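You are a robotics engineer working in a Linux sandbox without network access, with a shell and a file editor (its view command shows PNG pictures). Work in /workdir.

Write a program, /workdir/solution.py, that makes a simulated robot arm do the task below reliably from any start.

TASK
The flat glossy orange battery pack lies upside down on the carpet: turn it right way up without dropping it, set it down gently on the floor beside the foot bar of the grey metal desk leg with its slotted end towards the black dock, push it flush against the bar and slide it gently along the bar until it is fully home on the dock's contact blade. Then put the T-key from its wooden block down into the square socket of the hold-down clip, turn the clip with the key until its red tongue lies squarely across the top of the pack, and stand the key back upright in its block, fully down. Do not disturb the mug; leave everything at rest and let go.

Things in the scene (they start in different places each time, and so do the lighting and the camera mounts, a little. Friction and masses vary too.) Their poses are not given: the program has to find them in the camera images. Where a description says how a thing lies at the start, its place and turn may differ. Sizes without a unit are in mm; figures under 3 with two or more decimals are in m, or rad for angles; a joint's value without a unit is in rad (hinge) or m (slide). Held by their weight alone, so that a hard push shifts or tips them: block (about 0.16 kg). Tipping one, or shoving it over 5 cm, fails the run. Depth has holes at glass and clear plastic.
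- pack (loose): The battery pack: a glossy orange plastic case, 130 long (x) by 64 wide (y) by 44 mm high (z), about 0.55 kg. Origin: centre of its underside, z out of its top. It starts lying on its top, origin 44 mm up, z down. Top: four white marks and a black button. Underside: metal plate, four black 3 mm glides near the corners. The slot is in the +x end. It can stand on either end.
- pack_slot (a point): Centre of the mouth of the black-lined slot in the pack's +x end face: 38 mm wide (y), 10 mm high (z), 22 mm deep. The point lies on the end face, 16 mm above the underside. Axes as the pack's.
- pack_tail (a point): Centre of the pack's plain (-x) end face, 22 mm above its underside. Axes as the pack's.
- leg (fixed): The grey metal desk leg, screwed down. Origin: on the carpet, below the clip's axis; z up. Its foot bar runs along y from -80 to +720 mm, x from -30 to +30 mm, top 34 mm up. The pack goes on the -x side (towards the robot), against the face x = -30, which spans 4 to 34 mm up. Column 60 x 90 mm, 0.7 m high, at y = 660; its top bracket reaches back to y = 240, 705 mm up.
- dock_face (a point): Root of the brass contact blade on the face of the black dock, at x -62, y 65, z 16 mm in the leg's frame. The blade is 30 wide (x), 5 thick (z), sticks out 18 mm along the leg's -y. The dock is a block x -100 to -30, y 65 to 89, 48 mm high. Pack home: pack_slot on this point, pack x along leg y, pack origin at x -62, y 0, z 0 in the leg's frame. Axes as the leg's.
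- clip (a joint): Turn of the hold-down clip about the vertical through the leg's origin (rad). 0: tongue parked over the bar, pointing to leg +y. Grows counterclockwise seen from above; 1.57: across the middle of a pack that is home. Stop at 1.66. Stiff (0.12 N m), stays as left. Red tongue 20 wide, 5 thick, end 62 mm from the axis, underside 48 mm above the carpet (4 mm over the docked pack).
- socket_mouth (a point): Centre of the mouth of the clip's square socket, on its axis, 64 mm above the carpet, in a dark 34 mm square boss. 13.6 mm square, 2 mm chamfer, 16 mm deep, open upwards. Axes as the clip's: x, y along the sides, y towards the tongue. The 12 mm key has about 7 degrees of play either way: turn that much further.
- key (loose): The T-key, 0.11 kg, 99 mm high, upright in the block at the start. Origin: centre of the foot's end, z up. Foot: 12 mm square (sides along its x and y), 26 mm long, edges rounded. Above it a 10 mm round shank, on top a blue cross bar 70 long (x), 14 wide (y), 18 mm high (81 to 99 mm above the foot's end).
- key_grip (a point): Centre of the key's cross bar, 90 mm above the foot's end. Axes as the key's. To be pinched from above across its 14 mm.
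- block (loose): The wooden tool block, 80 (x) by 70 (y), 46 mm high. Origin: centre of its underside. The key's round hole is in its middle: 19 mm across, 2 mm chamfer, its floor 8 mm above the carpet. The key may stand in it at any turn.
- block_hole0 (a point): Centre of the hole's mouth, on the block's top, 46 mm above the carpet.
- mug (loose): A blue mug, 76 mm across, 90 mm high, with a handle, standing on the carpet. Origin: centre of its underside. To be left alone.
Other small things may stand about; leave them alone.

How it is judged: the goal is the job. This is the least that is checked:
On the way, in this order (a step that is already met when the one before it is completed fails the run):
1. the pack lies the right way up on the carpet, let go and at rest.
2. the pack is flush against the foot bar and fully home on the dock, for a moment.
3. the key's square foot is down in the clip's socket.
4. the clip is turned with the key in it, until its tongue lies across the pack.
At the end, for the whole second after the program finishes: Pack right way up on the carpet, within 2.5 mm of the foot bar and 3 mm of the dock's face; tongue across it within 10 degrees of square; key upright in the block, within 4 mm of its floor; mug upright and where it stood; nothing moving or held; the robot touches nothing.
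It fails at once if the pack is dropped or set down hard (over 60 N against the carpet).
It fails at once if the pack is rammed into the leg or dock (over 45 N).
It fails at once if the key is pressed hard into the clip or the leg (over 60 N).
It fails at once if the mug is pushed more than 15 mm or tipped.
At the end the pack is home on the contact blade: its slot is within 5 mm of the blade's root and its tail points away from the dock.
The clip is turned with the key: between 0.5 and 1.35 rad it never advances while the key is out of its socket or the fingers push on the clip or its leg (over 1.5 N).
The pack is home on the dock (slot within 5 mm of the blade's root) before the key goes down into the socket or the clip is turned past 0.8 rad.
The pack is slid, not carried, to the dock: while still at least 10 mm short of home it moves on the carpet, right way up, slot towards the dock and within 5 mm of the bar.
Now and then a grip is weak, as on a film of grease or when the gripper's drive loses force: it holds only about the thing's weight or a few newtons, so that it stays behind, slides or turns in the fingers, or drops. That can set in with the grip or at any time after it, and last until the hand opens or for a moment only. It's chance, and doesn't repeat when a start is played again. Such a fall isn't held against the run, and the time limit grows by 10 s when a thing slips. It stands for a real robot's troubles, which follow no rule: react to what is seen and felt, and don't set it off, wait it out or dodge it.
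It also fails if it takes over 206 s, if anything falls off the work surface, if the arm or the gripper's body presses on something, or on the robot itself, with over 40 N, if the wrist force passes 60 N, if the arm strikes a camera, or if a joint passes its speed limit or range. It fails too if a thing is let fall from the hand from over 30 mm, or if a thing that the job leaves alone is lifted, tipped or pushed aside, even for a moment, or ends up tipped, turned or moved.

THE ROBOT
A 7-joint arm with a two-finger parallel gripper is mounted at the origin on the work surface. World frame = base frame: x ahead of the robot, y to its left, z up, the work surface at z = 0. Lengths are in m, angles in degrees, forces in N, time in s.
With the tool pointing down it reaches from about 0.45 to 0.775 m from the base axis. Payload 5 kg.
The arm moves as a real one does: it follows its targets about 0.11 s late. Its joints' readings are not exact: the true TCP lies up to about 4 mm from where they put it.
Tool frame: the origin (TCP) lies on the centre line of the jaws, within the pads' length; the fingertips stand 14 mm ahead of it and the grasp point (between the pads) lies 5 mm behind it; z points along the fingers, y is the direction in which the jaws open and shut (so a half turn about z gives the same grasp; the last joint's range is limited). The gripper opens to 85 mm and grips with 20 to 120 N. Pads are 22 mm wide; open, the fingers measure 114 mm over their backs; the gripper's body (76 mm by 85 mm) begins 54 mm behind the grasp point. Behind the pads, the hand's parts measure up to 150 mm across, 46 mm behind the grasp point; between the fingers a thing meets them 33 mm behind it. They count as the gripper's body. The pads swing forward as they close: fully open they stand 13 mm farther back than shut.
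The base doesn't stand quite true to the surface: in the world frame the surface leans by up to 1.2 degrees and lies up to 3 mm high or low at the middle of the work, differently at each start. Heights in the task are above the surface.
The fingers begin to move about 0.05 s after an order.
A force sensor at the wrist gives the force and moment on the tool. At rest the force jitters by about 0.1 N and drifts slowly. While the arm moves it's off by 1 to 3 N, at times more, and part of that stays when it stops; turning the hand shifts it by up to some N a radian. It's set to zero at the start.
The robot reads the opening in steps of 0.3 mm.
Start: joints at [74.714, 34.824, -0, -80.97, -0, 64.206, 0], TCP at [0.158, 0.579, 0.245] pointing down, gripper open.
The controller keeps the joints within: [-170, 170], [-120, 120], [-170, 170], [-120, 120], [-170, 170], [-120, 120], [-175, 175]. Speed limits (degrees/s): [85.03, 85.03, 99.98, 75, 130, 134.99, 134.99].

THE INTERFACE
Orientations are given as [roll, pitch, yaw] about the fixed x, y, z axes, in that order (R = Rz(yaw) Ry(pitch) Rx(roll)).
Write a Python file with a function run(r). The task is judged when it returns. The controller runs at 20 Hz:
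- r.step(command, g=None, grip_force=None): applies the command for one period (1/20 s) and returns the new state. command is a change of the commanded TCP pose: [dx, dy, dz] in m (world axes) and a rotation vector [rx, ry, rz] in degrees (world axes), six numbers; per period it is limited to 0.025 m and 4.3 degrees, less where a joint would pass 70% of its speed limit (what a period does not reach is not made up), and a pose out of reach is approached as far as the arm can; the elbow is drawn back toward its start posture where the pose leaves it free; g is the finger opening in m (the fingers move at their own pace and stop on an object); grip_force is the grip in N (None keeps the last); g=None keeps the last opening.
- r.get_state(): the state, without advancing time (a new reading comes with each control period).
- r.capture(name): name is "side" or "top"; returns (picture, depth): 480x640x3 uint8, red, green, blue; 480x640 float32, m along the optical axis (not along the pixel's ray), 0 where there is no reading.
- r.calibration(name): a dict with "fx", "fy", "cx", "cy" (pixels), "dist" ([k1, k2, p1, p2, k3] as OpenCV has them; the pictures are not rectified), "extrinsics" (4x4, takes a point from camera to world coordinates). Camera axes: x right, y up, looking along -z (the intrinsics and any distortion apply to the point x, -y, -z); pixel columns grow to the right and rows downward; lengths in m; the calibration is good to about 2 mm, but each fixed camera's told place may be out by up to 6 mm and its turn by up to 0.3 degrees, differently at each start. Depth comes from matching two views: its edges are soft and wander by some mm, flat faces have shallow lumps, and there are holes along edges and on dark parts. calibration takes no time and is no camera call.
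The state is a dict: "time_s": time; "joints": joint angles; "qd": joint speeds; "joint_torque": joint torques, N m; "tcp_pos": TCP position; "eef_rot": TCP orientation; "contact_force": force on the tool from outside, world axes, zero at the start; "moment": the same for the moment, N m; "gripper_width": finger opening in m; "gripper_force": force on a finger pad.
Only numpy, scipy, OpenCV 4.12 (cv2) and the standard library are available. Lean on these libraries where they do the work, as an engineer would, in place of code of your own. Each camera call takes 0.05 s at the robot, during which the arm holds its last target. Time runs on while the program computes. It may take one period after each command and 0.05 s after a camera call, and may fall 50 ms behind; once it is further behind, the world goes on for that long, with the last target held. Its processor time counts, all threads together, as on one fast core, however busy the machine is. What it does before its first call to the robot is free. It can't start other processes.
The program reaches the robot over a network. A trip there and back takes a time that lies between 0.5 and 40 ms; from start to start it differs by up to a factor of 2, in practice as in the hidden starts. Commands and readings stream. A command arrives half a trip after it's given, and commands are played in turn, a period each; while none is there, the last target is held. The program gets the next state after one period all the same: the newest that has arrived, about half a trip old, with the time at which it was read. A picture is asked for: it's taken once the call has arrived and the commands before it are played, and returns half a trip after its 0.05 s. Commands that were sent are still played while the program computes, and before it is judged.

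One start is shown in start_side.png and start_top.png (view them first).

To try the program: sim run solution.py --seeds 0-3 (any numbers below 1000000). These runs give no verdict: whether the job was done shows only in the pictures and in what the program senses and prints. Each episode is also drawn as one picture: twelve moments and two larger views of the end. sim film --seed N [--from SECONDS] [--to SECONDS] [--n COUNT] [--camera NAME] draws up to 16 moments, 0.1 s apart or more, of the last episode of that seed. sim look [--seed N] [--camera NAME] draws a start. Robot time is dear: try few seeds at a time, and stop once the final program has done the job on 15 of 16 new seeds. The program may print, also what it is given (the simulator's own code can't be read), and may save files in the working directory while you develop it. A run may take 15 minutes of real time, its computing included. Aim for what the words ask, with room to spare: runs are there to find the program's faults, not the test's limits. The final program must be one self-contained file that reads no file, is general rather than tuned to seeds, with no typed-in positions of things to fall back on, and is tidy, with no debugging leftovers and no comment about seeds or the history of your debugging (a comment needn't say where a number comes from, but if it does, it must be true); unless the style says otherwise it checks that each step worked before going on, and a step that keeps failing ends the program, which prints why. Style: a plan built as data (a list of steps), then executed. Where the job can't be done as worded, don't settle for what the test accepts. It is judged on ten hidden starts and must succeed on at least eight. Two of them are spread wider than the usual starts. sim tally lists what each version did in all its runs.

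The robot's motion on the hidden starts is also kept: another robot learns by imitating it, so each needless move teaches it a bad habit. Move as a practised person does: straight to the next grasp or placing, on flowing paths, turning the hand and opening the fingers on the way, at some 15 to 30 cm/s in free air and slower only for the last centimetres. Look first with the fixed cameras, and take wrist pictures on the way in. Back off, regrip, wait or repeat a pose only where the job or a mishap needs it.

View /workdir/start_side.png

View /workdir/start_top.png

```bash
cd /workdir; ls -la; sim --help; sim run --help; sim look --help; sim film --help; nproc; python3 -c "import cv2,scipy,numpy;print(cv2.__version__,scipy.__version__,numpy.__version__)"
```

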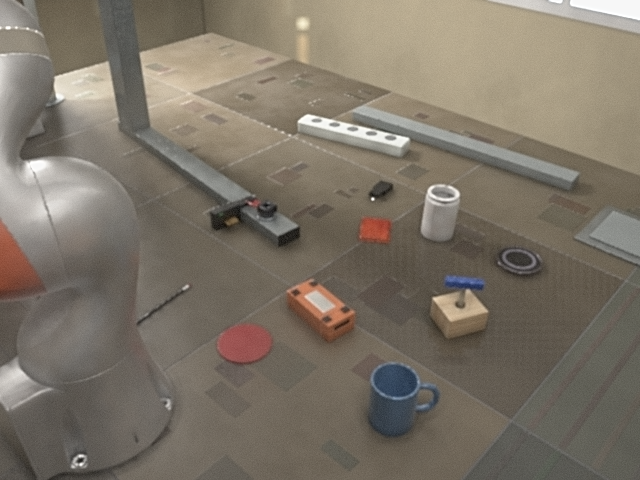

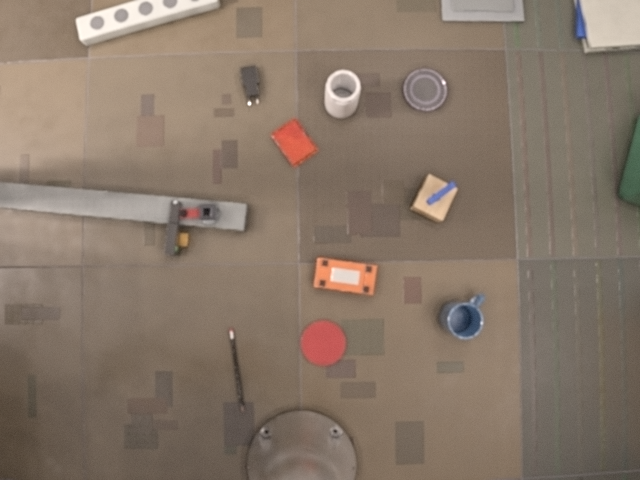

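```text
total 796
drwxr-xr-x  3 agent agent   4096 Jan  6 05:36 .
drwxr-xr-x 23 root  root    4096 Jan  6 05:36 ..
drwxr-xr-x  2 agent agent   4096 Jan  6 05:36 pics
-rw-r--r--  1 agent agent 431629 Jan  1  1970 start_side.png
-rw-r--r--  1 agent agent 365470 Jan  1  1970 start_top.png
usage: sim [-h] {run,look,film,tally} ...

positional arguments:
  {run,look,film,tally}

options:
  -h, --help            show this help message and exit
usage: sim run [-h] [--seeds SEEDS] [--film] program

positional arguments:
  program

options:
  -h, --help     show this help message and exit
  --seeds SEEDS
  --film
usage: sim look [-h] [--seed SEED] [--camera CAMERA]

options:
  -h, --help       show this help message and exit
  --seed SEED
  --camera CAMERA
usage: sim film [-h] [--seed SEED] [--from START] [--to STOP] [--n N]
                [--camera CAMERA]

options:
  -h, --help       show this help message and exit
  --seed SEED
  --from START
  --to STOP
  --n N
  --camera CAMERA
4
4.12.0 1.16.1 2.3.5
```

```bash
cd /workdir; mkdir -p data; cat > grab.py <<'E'
import numpy as np, pickle, time, os
def run(r):
    d={'state':r.get_state()}
    for n in ('side','top'):
        d[n]=[r.capture(n) for _ in range(3)]
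        d['cal_'+n]=r.calibration(n)
    i=len(os.listdir('/workdir/data'))
    pickle.dump(d,open('/workdir/data/g_%d.pkl'%int(time.time()*1000),'wb'))
    print(d['state'],d['cal_side'],d['cal_top'])
E
time sim run grab.py --seeds 0; ls data pics; sim tally; sim look --seed 1; sim look --seed 2 --camera top
```

```text
seed 0: ran (1.73 s)
  peaks (forces smoothed over 0.04 s; joint_speed as a share of its limit): {'wrist_N': 0.02, 'joint_speed': 0.0}
  printed:
    {'time_s': 0.0, 'joints': array([ 7.47119754e+01,  3.48234272e+01,  3.29936660e-03, -8.09697208e+01,
           -2.15858477e-06,  6.42011836e+01,  3.24780544e-03]), 'qd': array([-0.04377262, -0.02103964, -0.04287057, -0.01148651,  0.02226008,
            0.07003968,  0.00490474]), 'joint_torque': array([-2.40213345e-01, -5.87335018e+01, -5.28922732e-01,  2.37301955e+01,
           -6.45084539e-01,  3.72120826e-02,  2.88949287e-02]), 'tcp_pos': array([0.15817643, 0.57879264, 0.24533526]), 'eef_rot': array([-1.79998118e+02, -5.66834927e-03,  7.47114368e+01]), 'contact_force': array([0., 0., 0.]), 'moment': array([-0.00136607, -0.00088362, -0.00205479]), 'gripper_force': 0.0, 'gripper_width': 0.08552599999999999} {'fx': 618.6716410722618, 'fy': 618.6716410722618, 'cx': 315.7488978247703, 'cy': 241.07092948225116, 'dist': array([-0.05752044,  0.        ,  0.        ,  0.        ,  0.        ]), 'extrinsics': array([[ 0.67429804,  0.41906157, -0.60803747, -0.22831765],
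           [-0.73845813,  0.38117544, -0.55622376, -0.72180214],
           [-0.00132306,  0.8240708 ,  0.56648527,  0.77051505],
           [ 0.        ,  0.        ,  0.        ,  1.        ]])} {'fx': 555.0145455997058, 'fy': 555.0145455997058, 'cx': 315.8605265673673, 'cy': 238.52296260700228, 'dist': array([-0.11036641,  0.        ,  0.        ,  0.        ,  0.        ]), 'extrinsics': array([[-0.00735052,  0.99607405, -0.08821829,  0.40627379],
           [-0.9999324 , -0.00811638, -0.00832585, -0.05771737],
           [-0.00900917,  0.08815113,  0.99606637,  1.22361089],
           [ 0.        ,  0.        ,  0.        ,  1.        ]])}
1 run
data:
g_1799213813214.pkl

pics:
version 1, grab.py: 1 runs, on seeds 0; peak wrist force 0 N, highest fall 0 mm, largest shift of a thing to be left alone 0 mm
The program as it stands hasn't run.
picture: /workdir/pics/look_1.png
picture: /workdir/pics/look_2.png

real	0m9.394s
user	0m0.038s
sys	0m0.011s
```

```bash
cd /workdir; mv data/g_*.pkl data/s0.pkl; for s in 1 2 3 4 5 6 7; do sim run grab.py --seeds $s >/dev/null; mv data/g_*.pkl data/s$s.pkl; done; ls data pics
cat > mont.py <<'E'
import pickle,cv2,numpy as np
for n in('top','side'):
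    ims=[pickle.load(open(f'data/s{s}.pkl','rb'))[n][0][0][...,::-1] for s in range(8)]
    ims.append(ims[0]*0)
    cv2.imwrite(f'pics/m_{n}.png',np.vstack([np.hstack(ims[i:i+3]) for i in (0,3,6)]))
E
python3 mont.py
```

View /workdir/pics/m_top.png

View /workdir/pics/m_side.png

```text
data:
s0.pkl
s1.pkl
s2.pkl
s3.pkl
s4.pkl
s5.pkl
s6.pkl
s7.pkl

pics:
look_1.png
look_2.png
```

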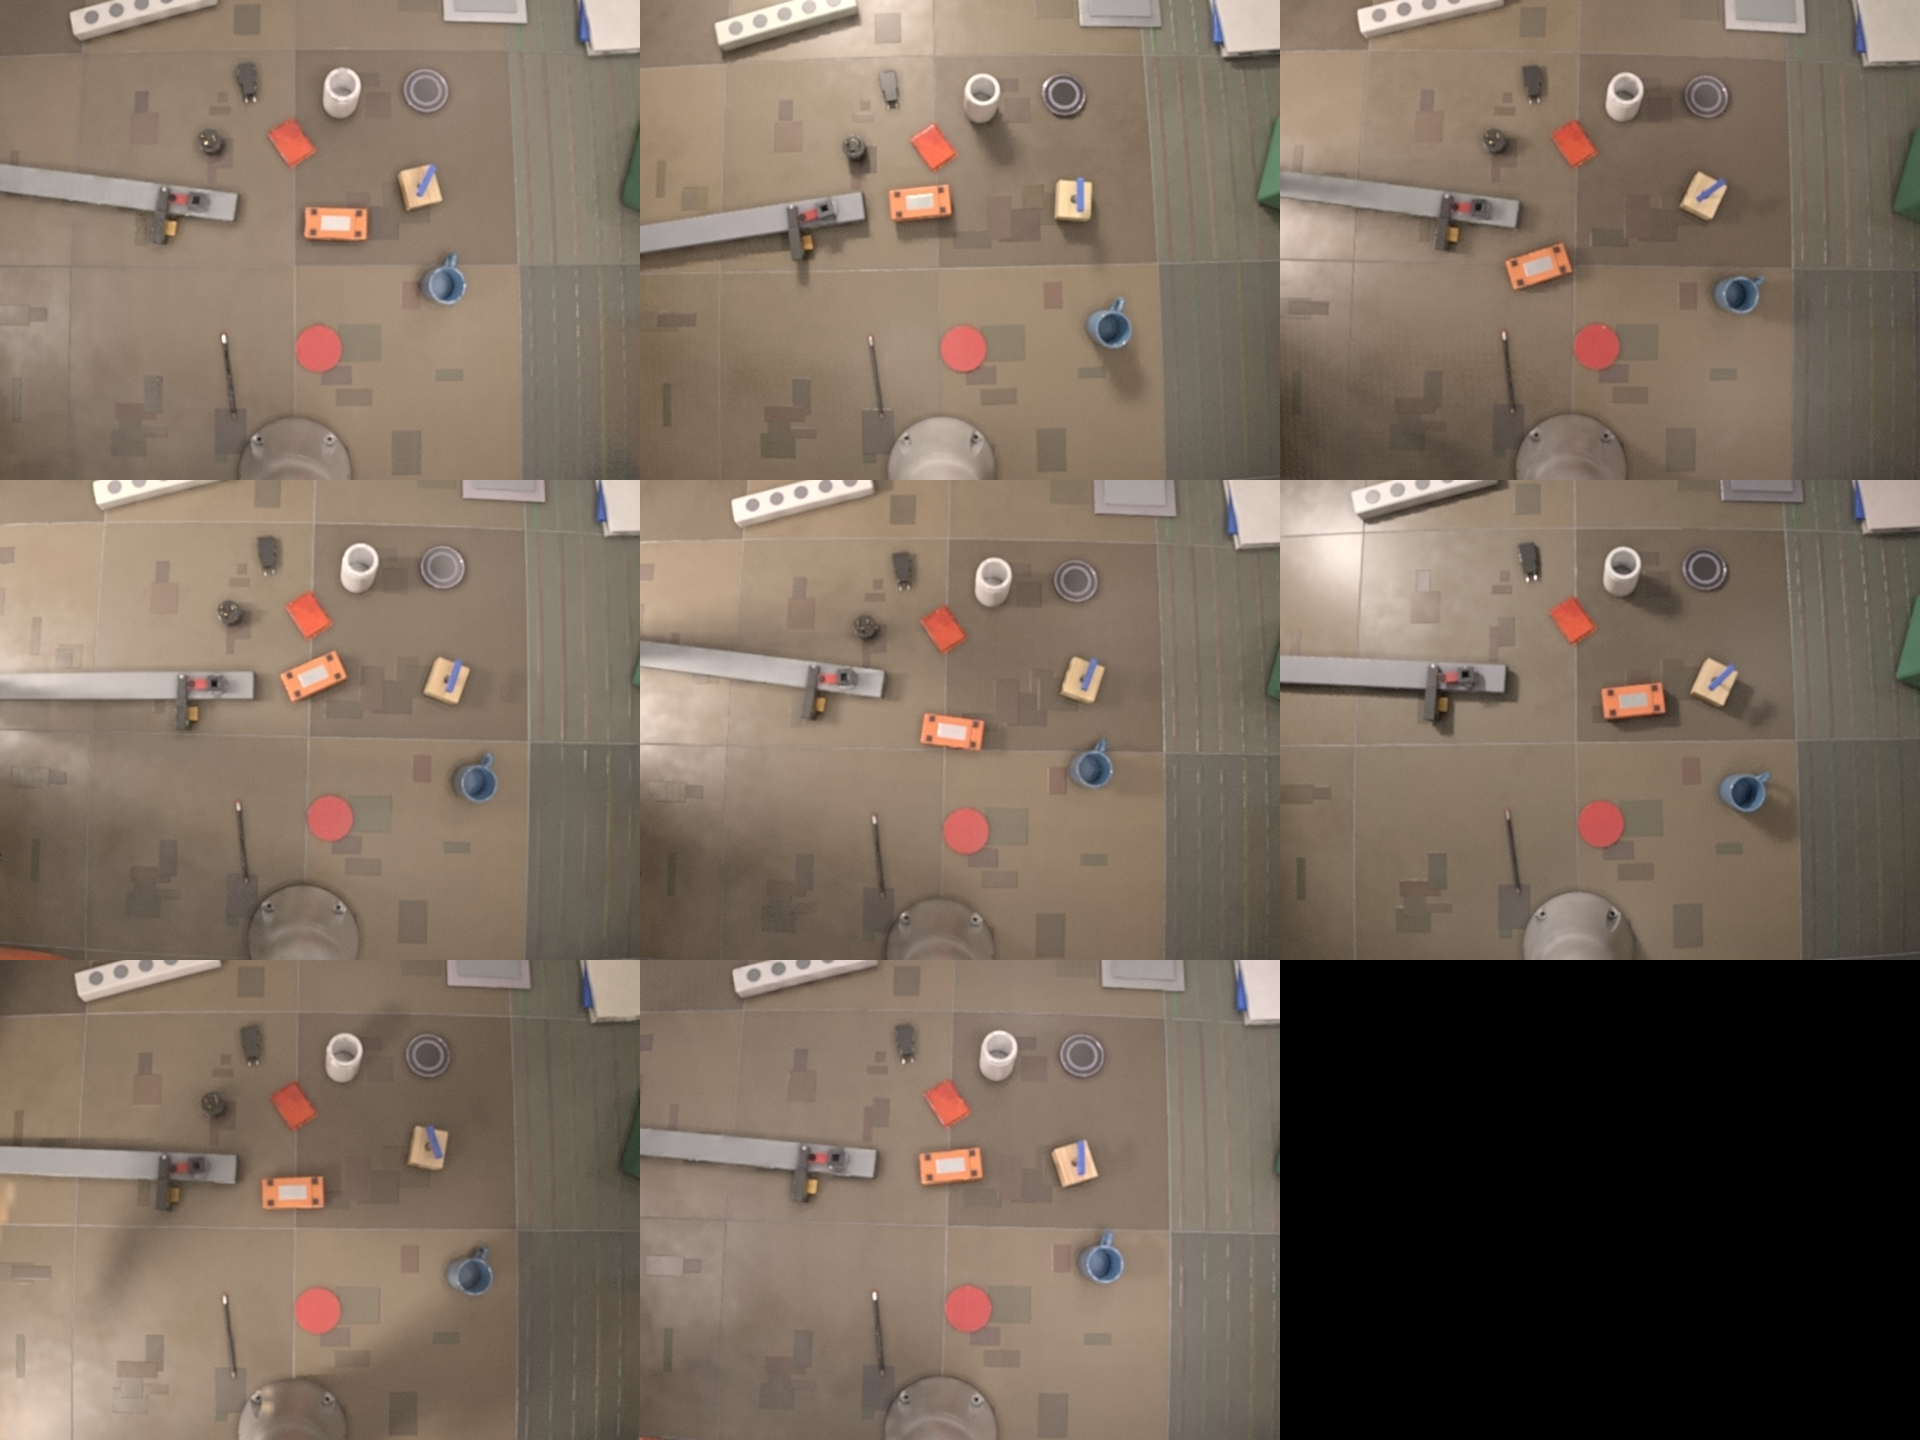

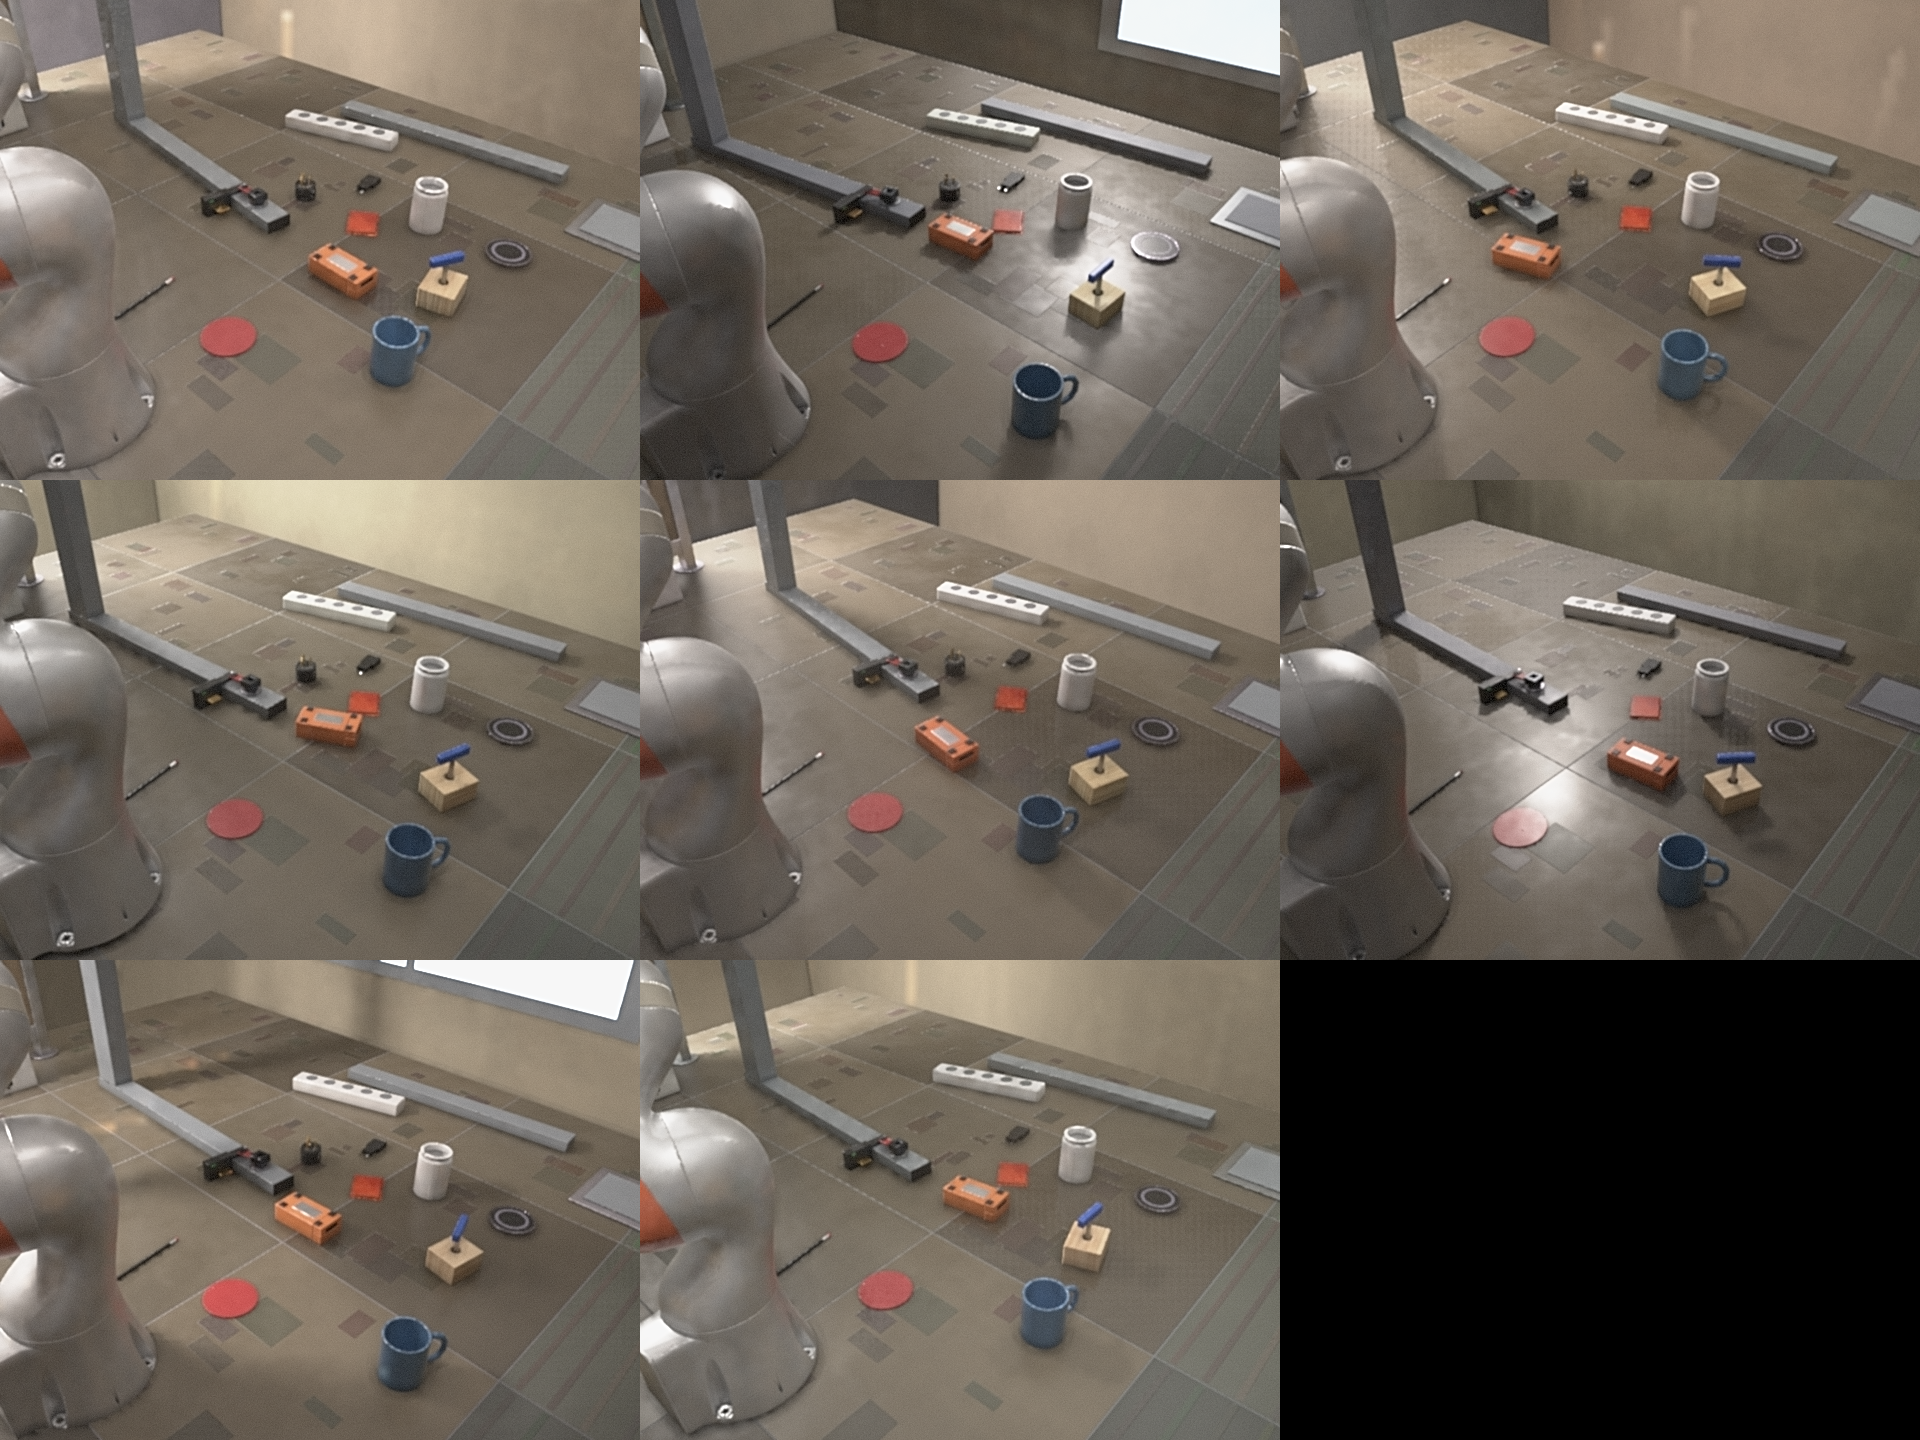

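```bash
cd /workdir; cat > util.py <<'E'
import pickle,cv2,numpy as np
def cloud(cal,depth):
    K=np.array([[cal['fx'],0,cal['cx']],[0,cal['fy'],cal['cy']],[0,0,1]])
    u,v=np.meshgrid(np.arange(640.),np.arange(480.))
    n=cv2.undistortPoints(np.stack([u,v],-1).reshape(-1,1,2),K,cal['dist']).reshape(480,640,2)
    p=np.stack([n[...,0]*depth,-n[...,1]*depth,-depth],-1)
    E=cal['extrinsics'];return p@E[:3,:3].T+E[:3,3]
def load(s): return pickle.load(open(f'data/s{s}.pkl','rb'))
E
cat > z.py <<'E'
from util import *
rows=[]
for s in (0,5):
  d=load(s)
  for n,box in (('top',(130,150,470,290)),('side',(180,170,520,330))):
    im,dp=d[n][0];P=cloud(d['cal_'+n],dp)
    h=cv2.applyColorMap(np.clip((P[...,2]+.02)/.13*255,0,255).astype('u1'),cv2.COLORMAP_TURBO);h[dp==0]=0
    x0,y0,x1,y1=box
    rows.append(cv2.resize(np.hstack([im[y0:y1,x0:x1,::-1],h[y0:y1,x0:x1]]),None,fx=3,fy=3,interpolation=cv2.INTER_NEAREST))
    print(n,np.std((d[n][0][1]-d[n][1][1])[(dp>0)&(d[n][1][1]>0)&(dp<1.4)]),np.median(np.abs(d[n][0][1]-d[n][1][1])),np.std(d[n][0][0].astype(float)-d[n][1][0]))
cv2.imwrite('pics/z.png',np.vstack(rows))
E
python3 z.py
```

View /workdir/pics/z.png

```text
top 0.0042356355 0.002704382 2.332024258973474
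side 0.004961142 0.0036598146 4.116436422394795
top 0.0042357044 0.0027751923 2.5985293201628163
side 0.004853138 0.003804773 4.613398222124949
```

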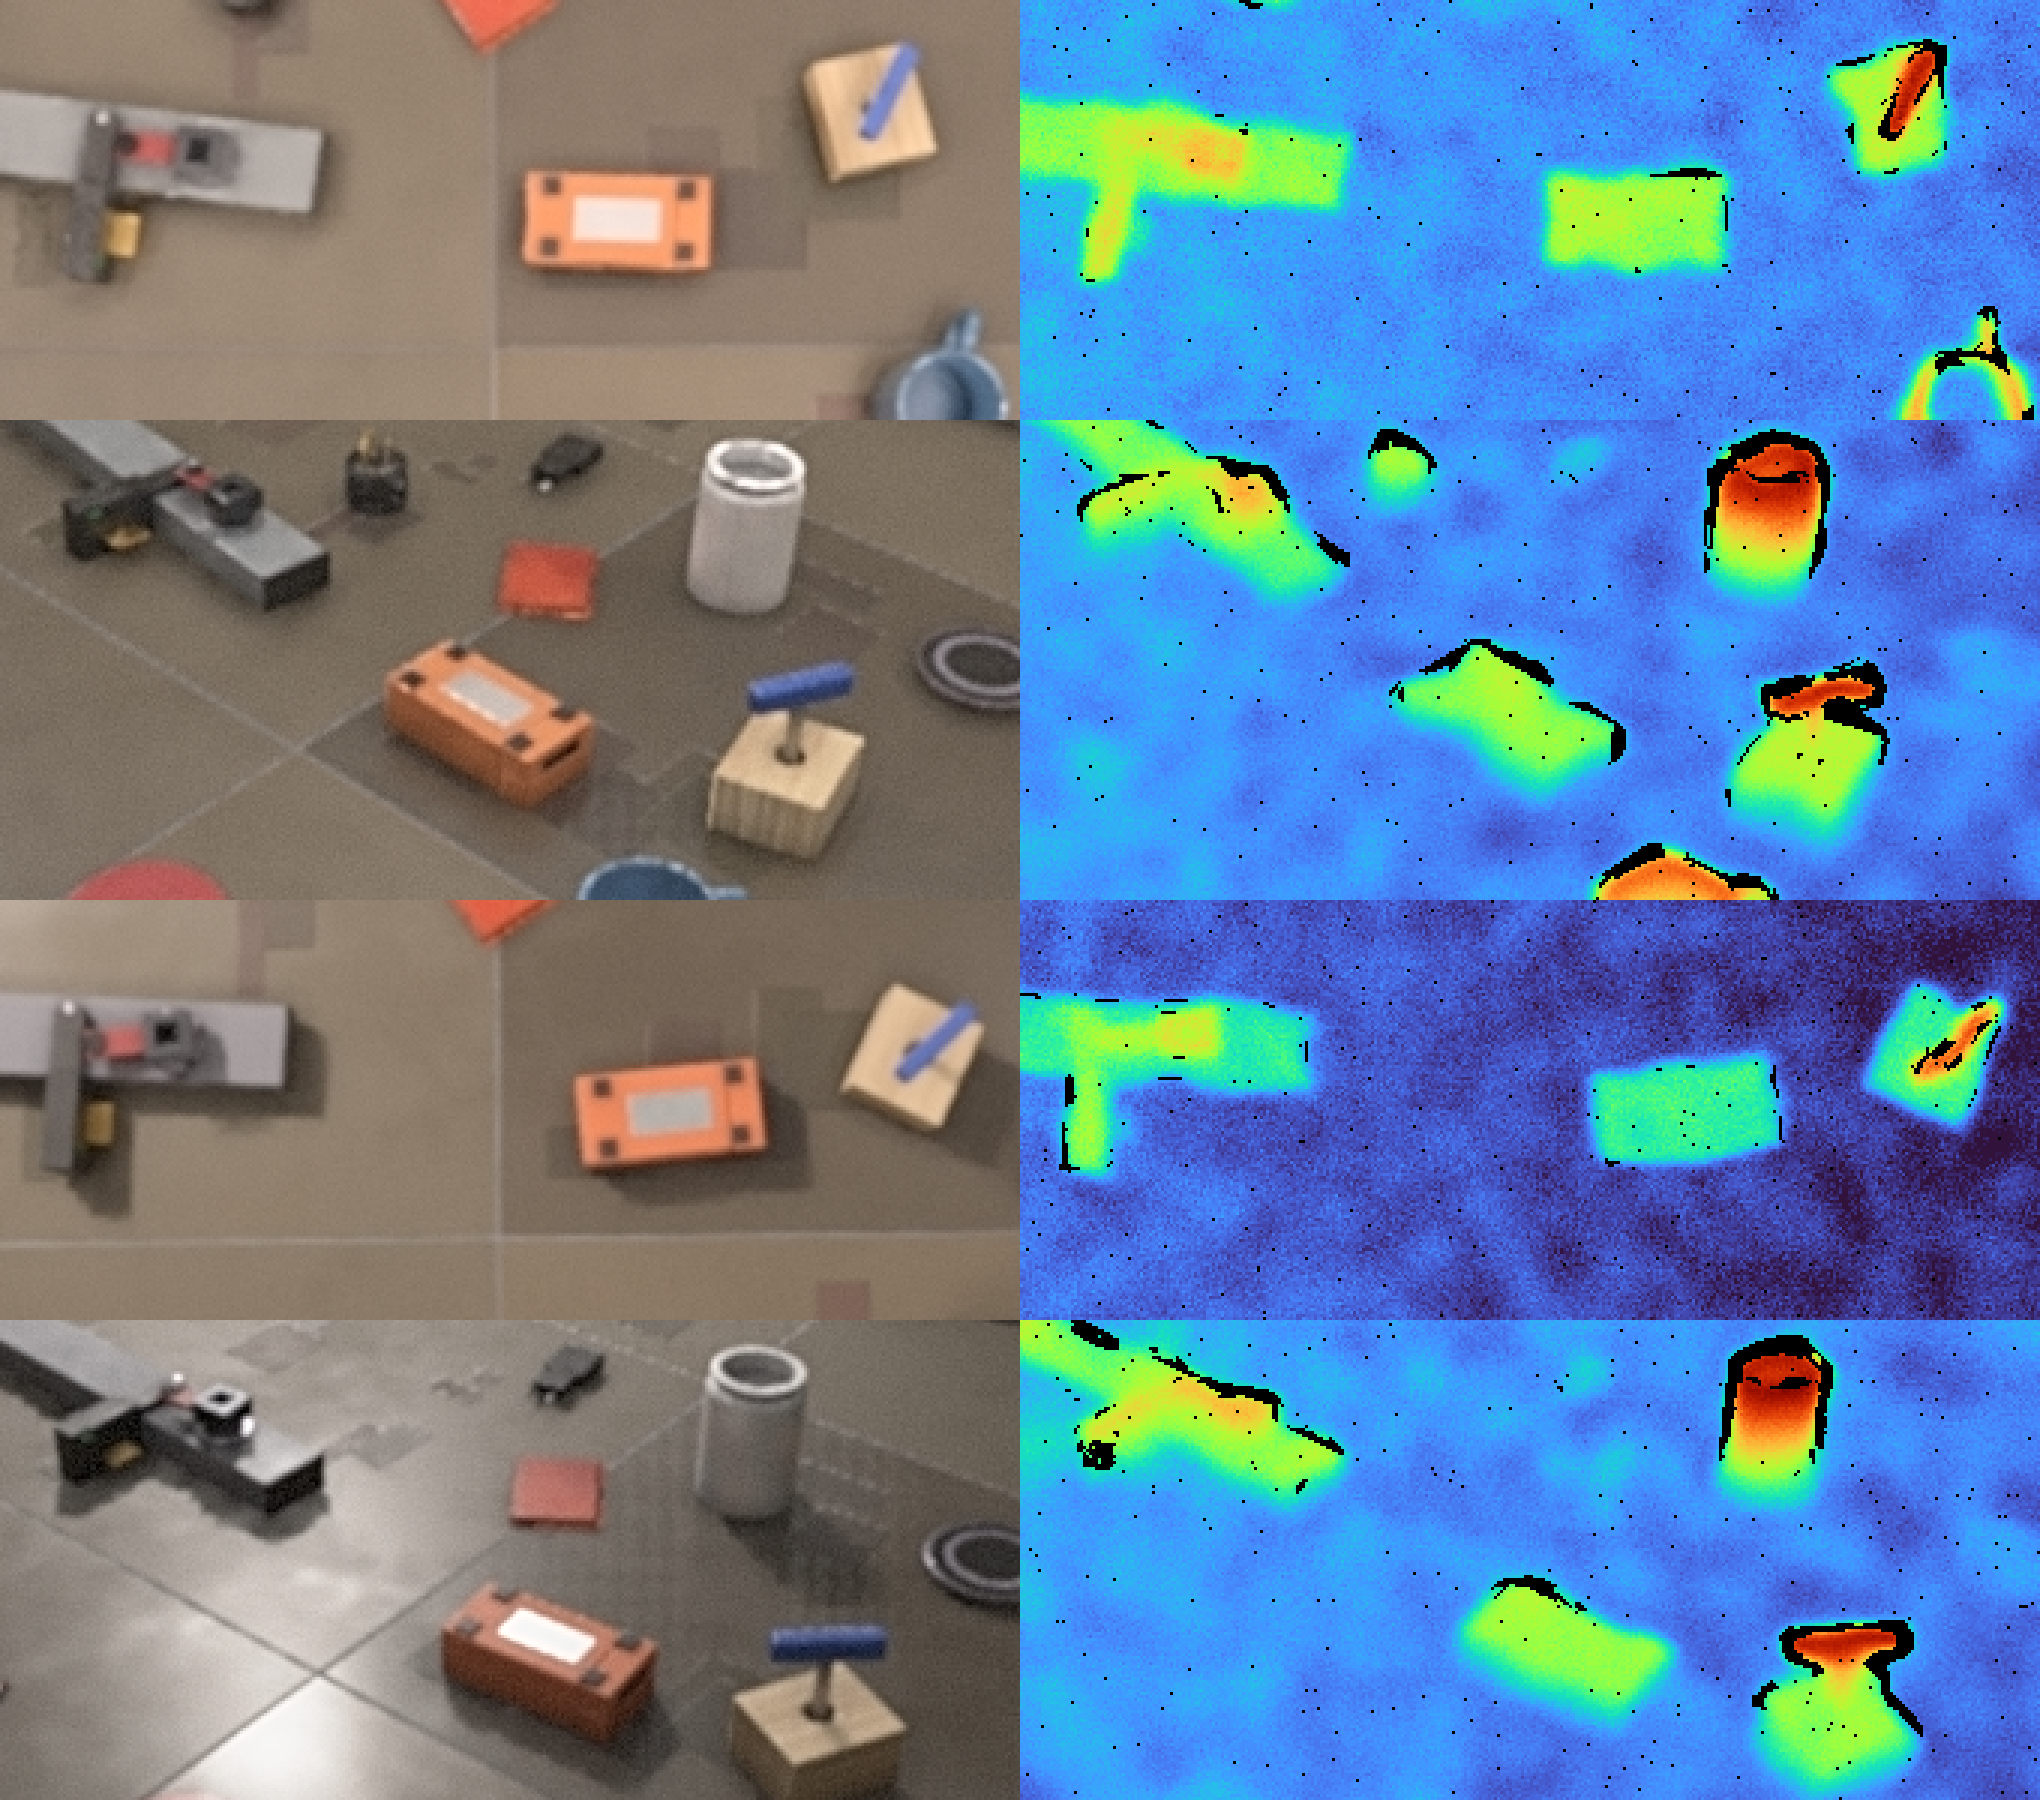

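```bash
cd /workdir; cat > z.py <<'E'
from util import *
rows=[];tiles=[]
for s in range(8):
  d=load(s);row=[]
  for n in ('top','side'):
    dp=np.mean([x[1] for x in d[n]],0);ok=np.all([x[1]>0 for x in d[n]],0);P=cloud(d['cal_'+n],dp)
    m=ok&(P[...,0]>.15)&(P[...,0]<.95)&(abs(P[...,1])<.55)&(abs(P[...,2])<.04)
    p=P[m];A=np.c_[p[:,0]-.55,p[:,1],np.ones(len(p))];k=np.ones(len(p),bool)
    for t in (.02,.01,.007,.007):
      c=np.linalg.lstsq(A[k],p[k,2],rcond=None)[0];k=abs(A@c-p[:,2])<t
    print(s,n,np.degrees(c[:2]).round(2),round(c[2]*1e3,1),round(np.std((A@c-p[:,2])[k])*1e3,1),d['cal_'+n]['extrinsics'][:3,3].round(3))
    h=P[...,2]-(c[0]*(P[...,0]-.55)+c[1]*P[...,1]+c[2])
    row.append(cv2.resize(cv2.applyColorMap(np.clip((h+.01)/.02*255,0,255).astype('u1'),cv2.COLORMAP_TURBO),None,fx=.7,fy=.7))
  rows.append(np.hstack(row))
  im=np.mean([x[0] for x in d['top']],0).astype('u1')
  cx,cy=[(195,205),(180,220),(190,212),(210,210),(198,204),(180,204),(195,212),(193,204)][s]
  tiles.append(cv2.resize(im[cy-36:cy+44,cx-55:cx+55,::-1],None,fx=6,fy=6,interpolation=cv2.INTER_CUBIC))
cv2.imwrite('pics/z.png',np.vstack([np.hstack(rows[i:i+2]) for i in (0,2,4,6)]))
tiles.append(tiles[0]*0)
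cv2.imwrite('pics/z2.png',np.vstack([np.hstack(tiles[i:i+3]) for i in (0,3,6)]))
E
python3 z.py
```

View /workdir/pics/z.png

View /workdir/pics/z2.png

```text
0 top [-0.05  0.71] 4.6 2.4 [ 0.406 -0.058  1.224]
0 side [-0.34  0.78] 3.6 2.6 [-0.228 -0.722  0.771]
1 top [-1.07  0.23] -1.9 2.5 [ 0.409 -0.032  1.244]
1 side [-1.21 -0.15] -5.5 2.6 [-0.216 -0.698  0.802]
2 top [0.33 0.8 ] 7.5 2.4 [ 0.395 -0.034  1.247]
2 side [0.49 0.88] 5.4 2.6 [-0.236 -0.706  0.799]
3 top [1.08 0.11] 8.1 2.5 [ 0.388 -0.041  1.244]
3 side [1.16 0.08] -4.7 2.5 [-0.264 -0.694  0.755]
4 top [-0.79 -0.22] 5.1 2.5 [ 0.404 -0.042  1.25 ]
4 side [-0.85 -0.02] 1.0 2.6 [-0.204 -0.723  0.818]
5 top [-0.06  1.  ] -9.3 2.4 [ 0.399 -0.043  1.232]
5 side [-0.04  1.06] 4.0 2.6 [-0.246 -0.716  0.783]
6 top [-0.78 -0.08] -0.2 2.4 [ 0.443 -0.052  1.239]
6 side [-0.61  0.05] 4.3 2.7 [-0.217 -0.715  0.799]
7 top [0.71 0.87] 1.0 2.4 [ 0.374 -0.063  1.226]
7 side [0.47 0.9 ] 7.8 2.5 [-0.254 -0.73   0.779]
```

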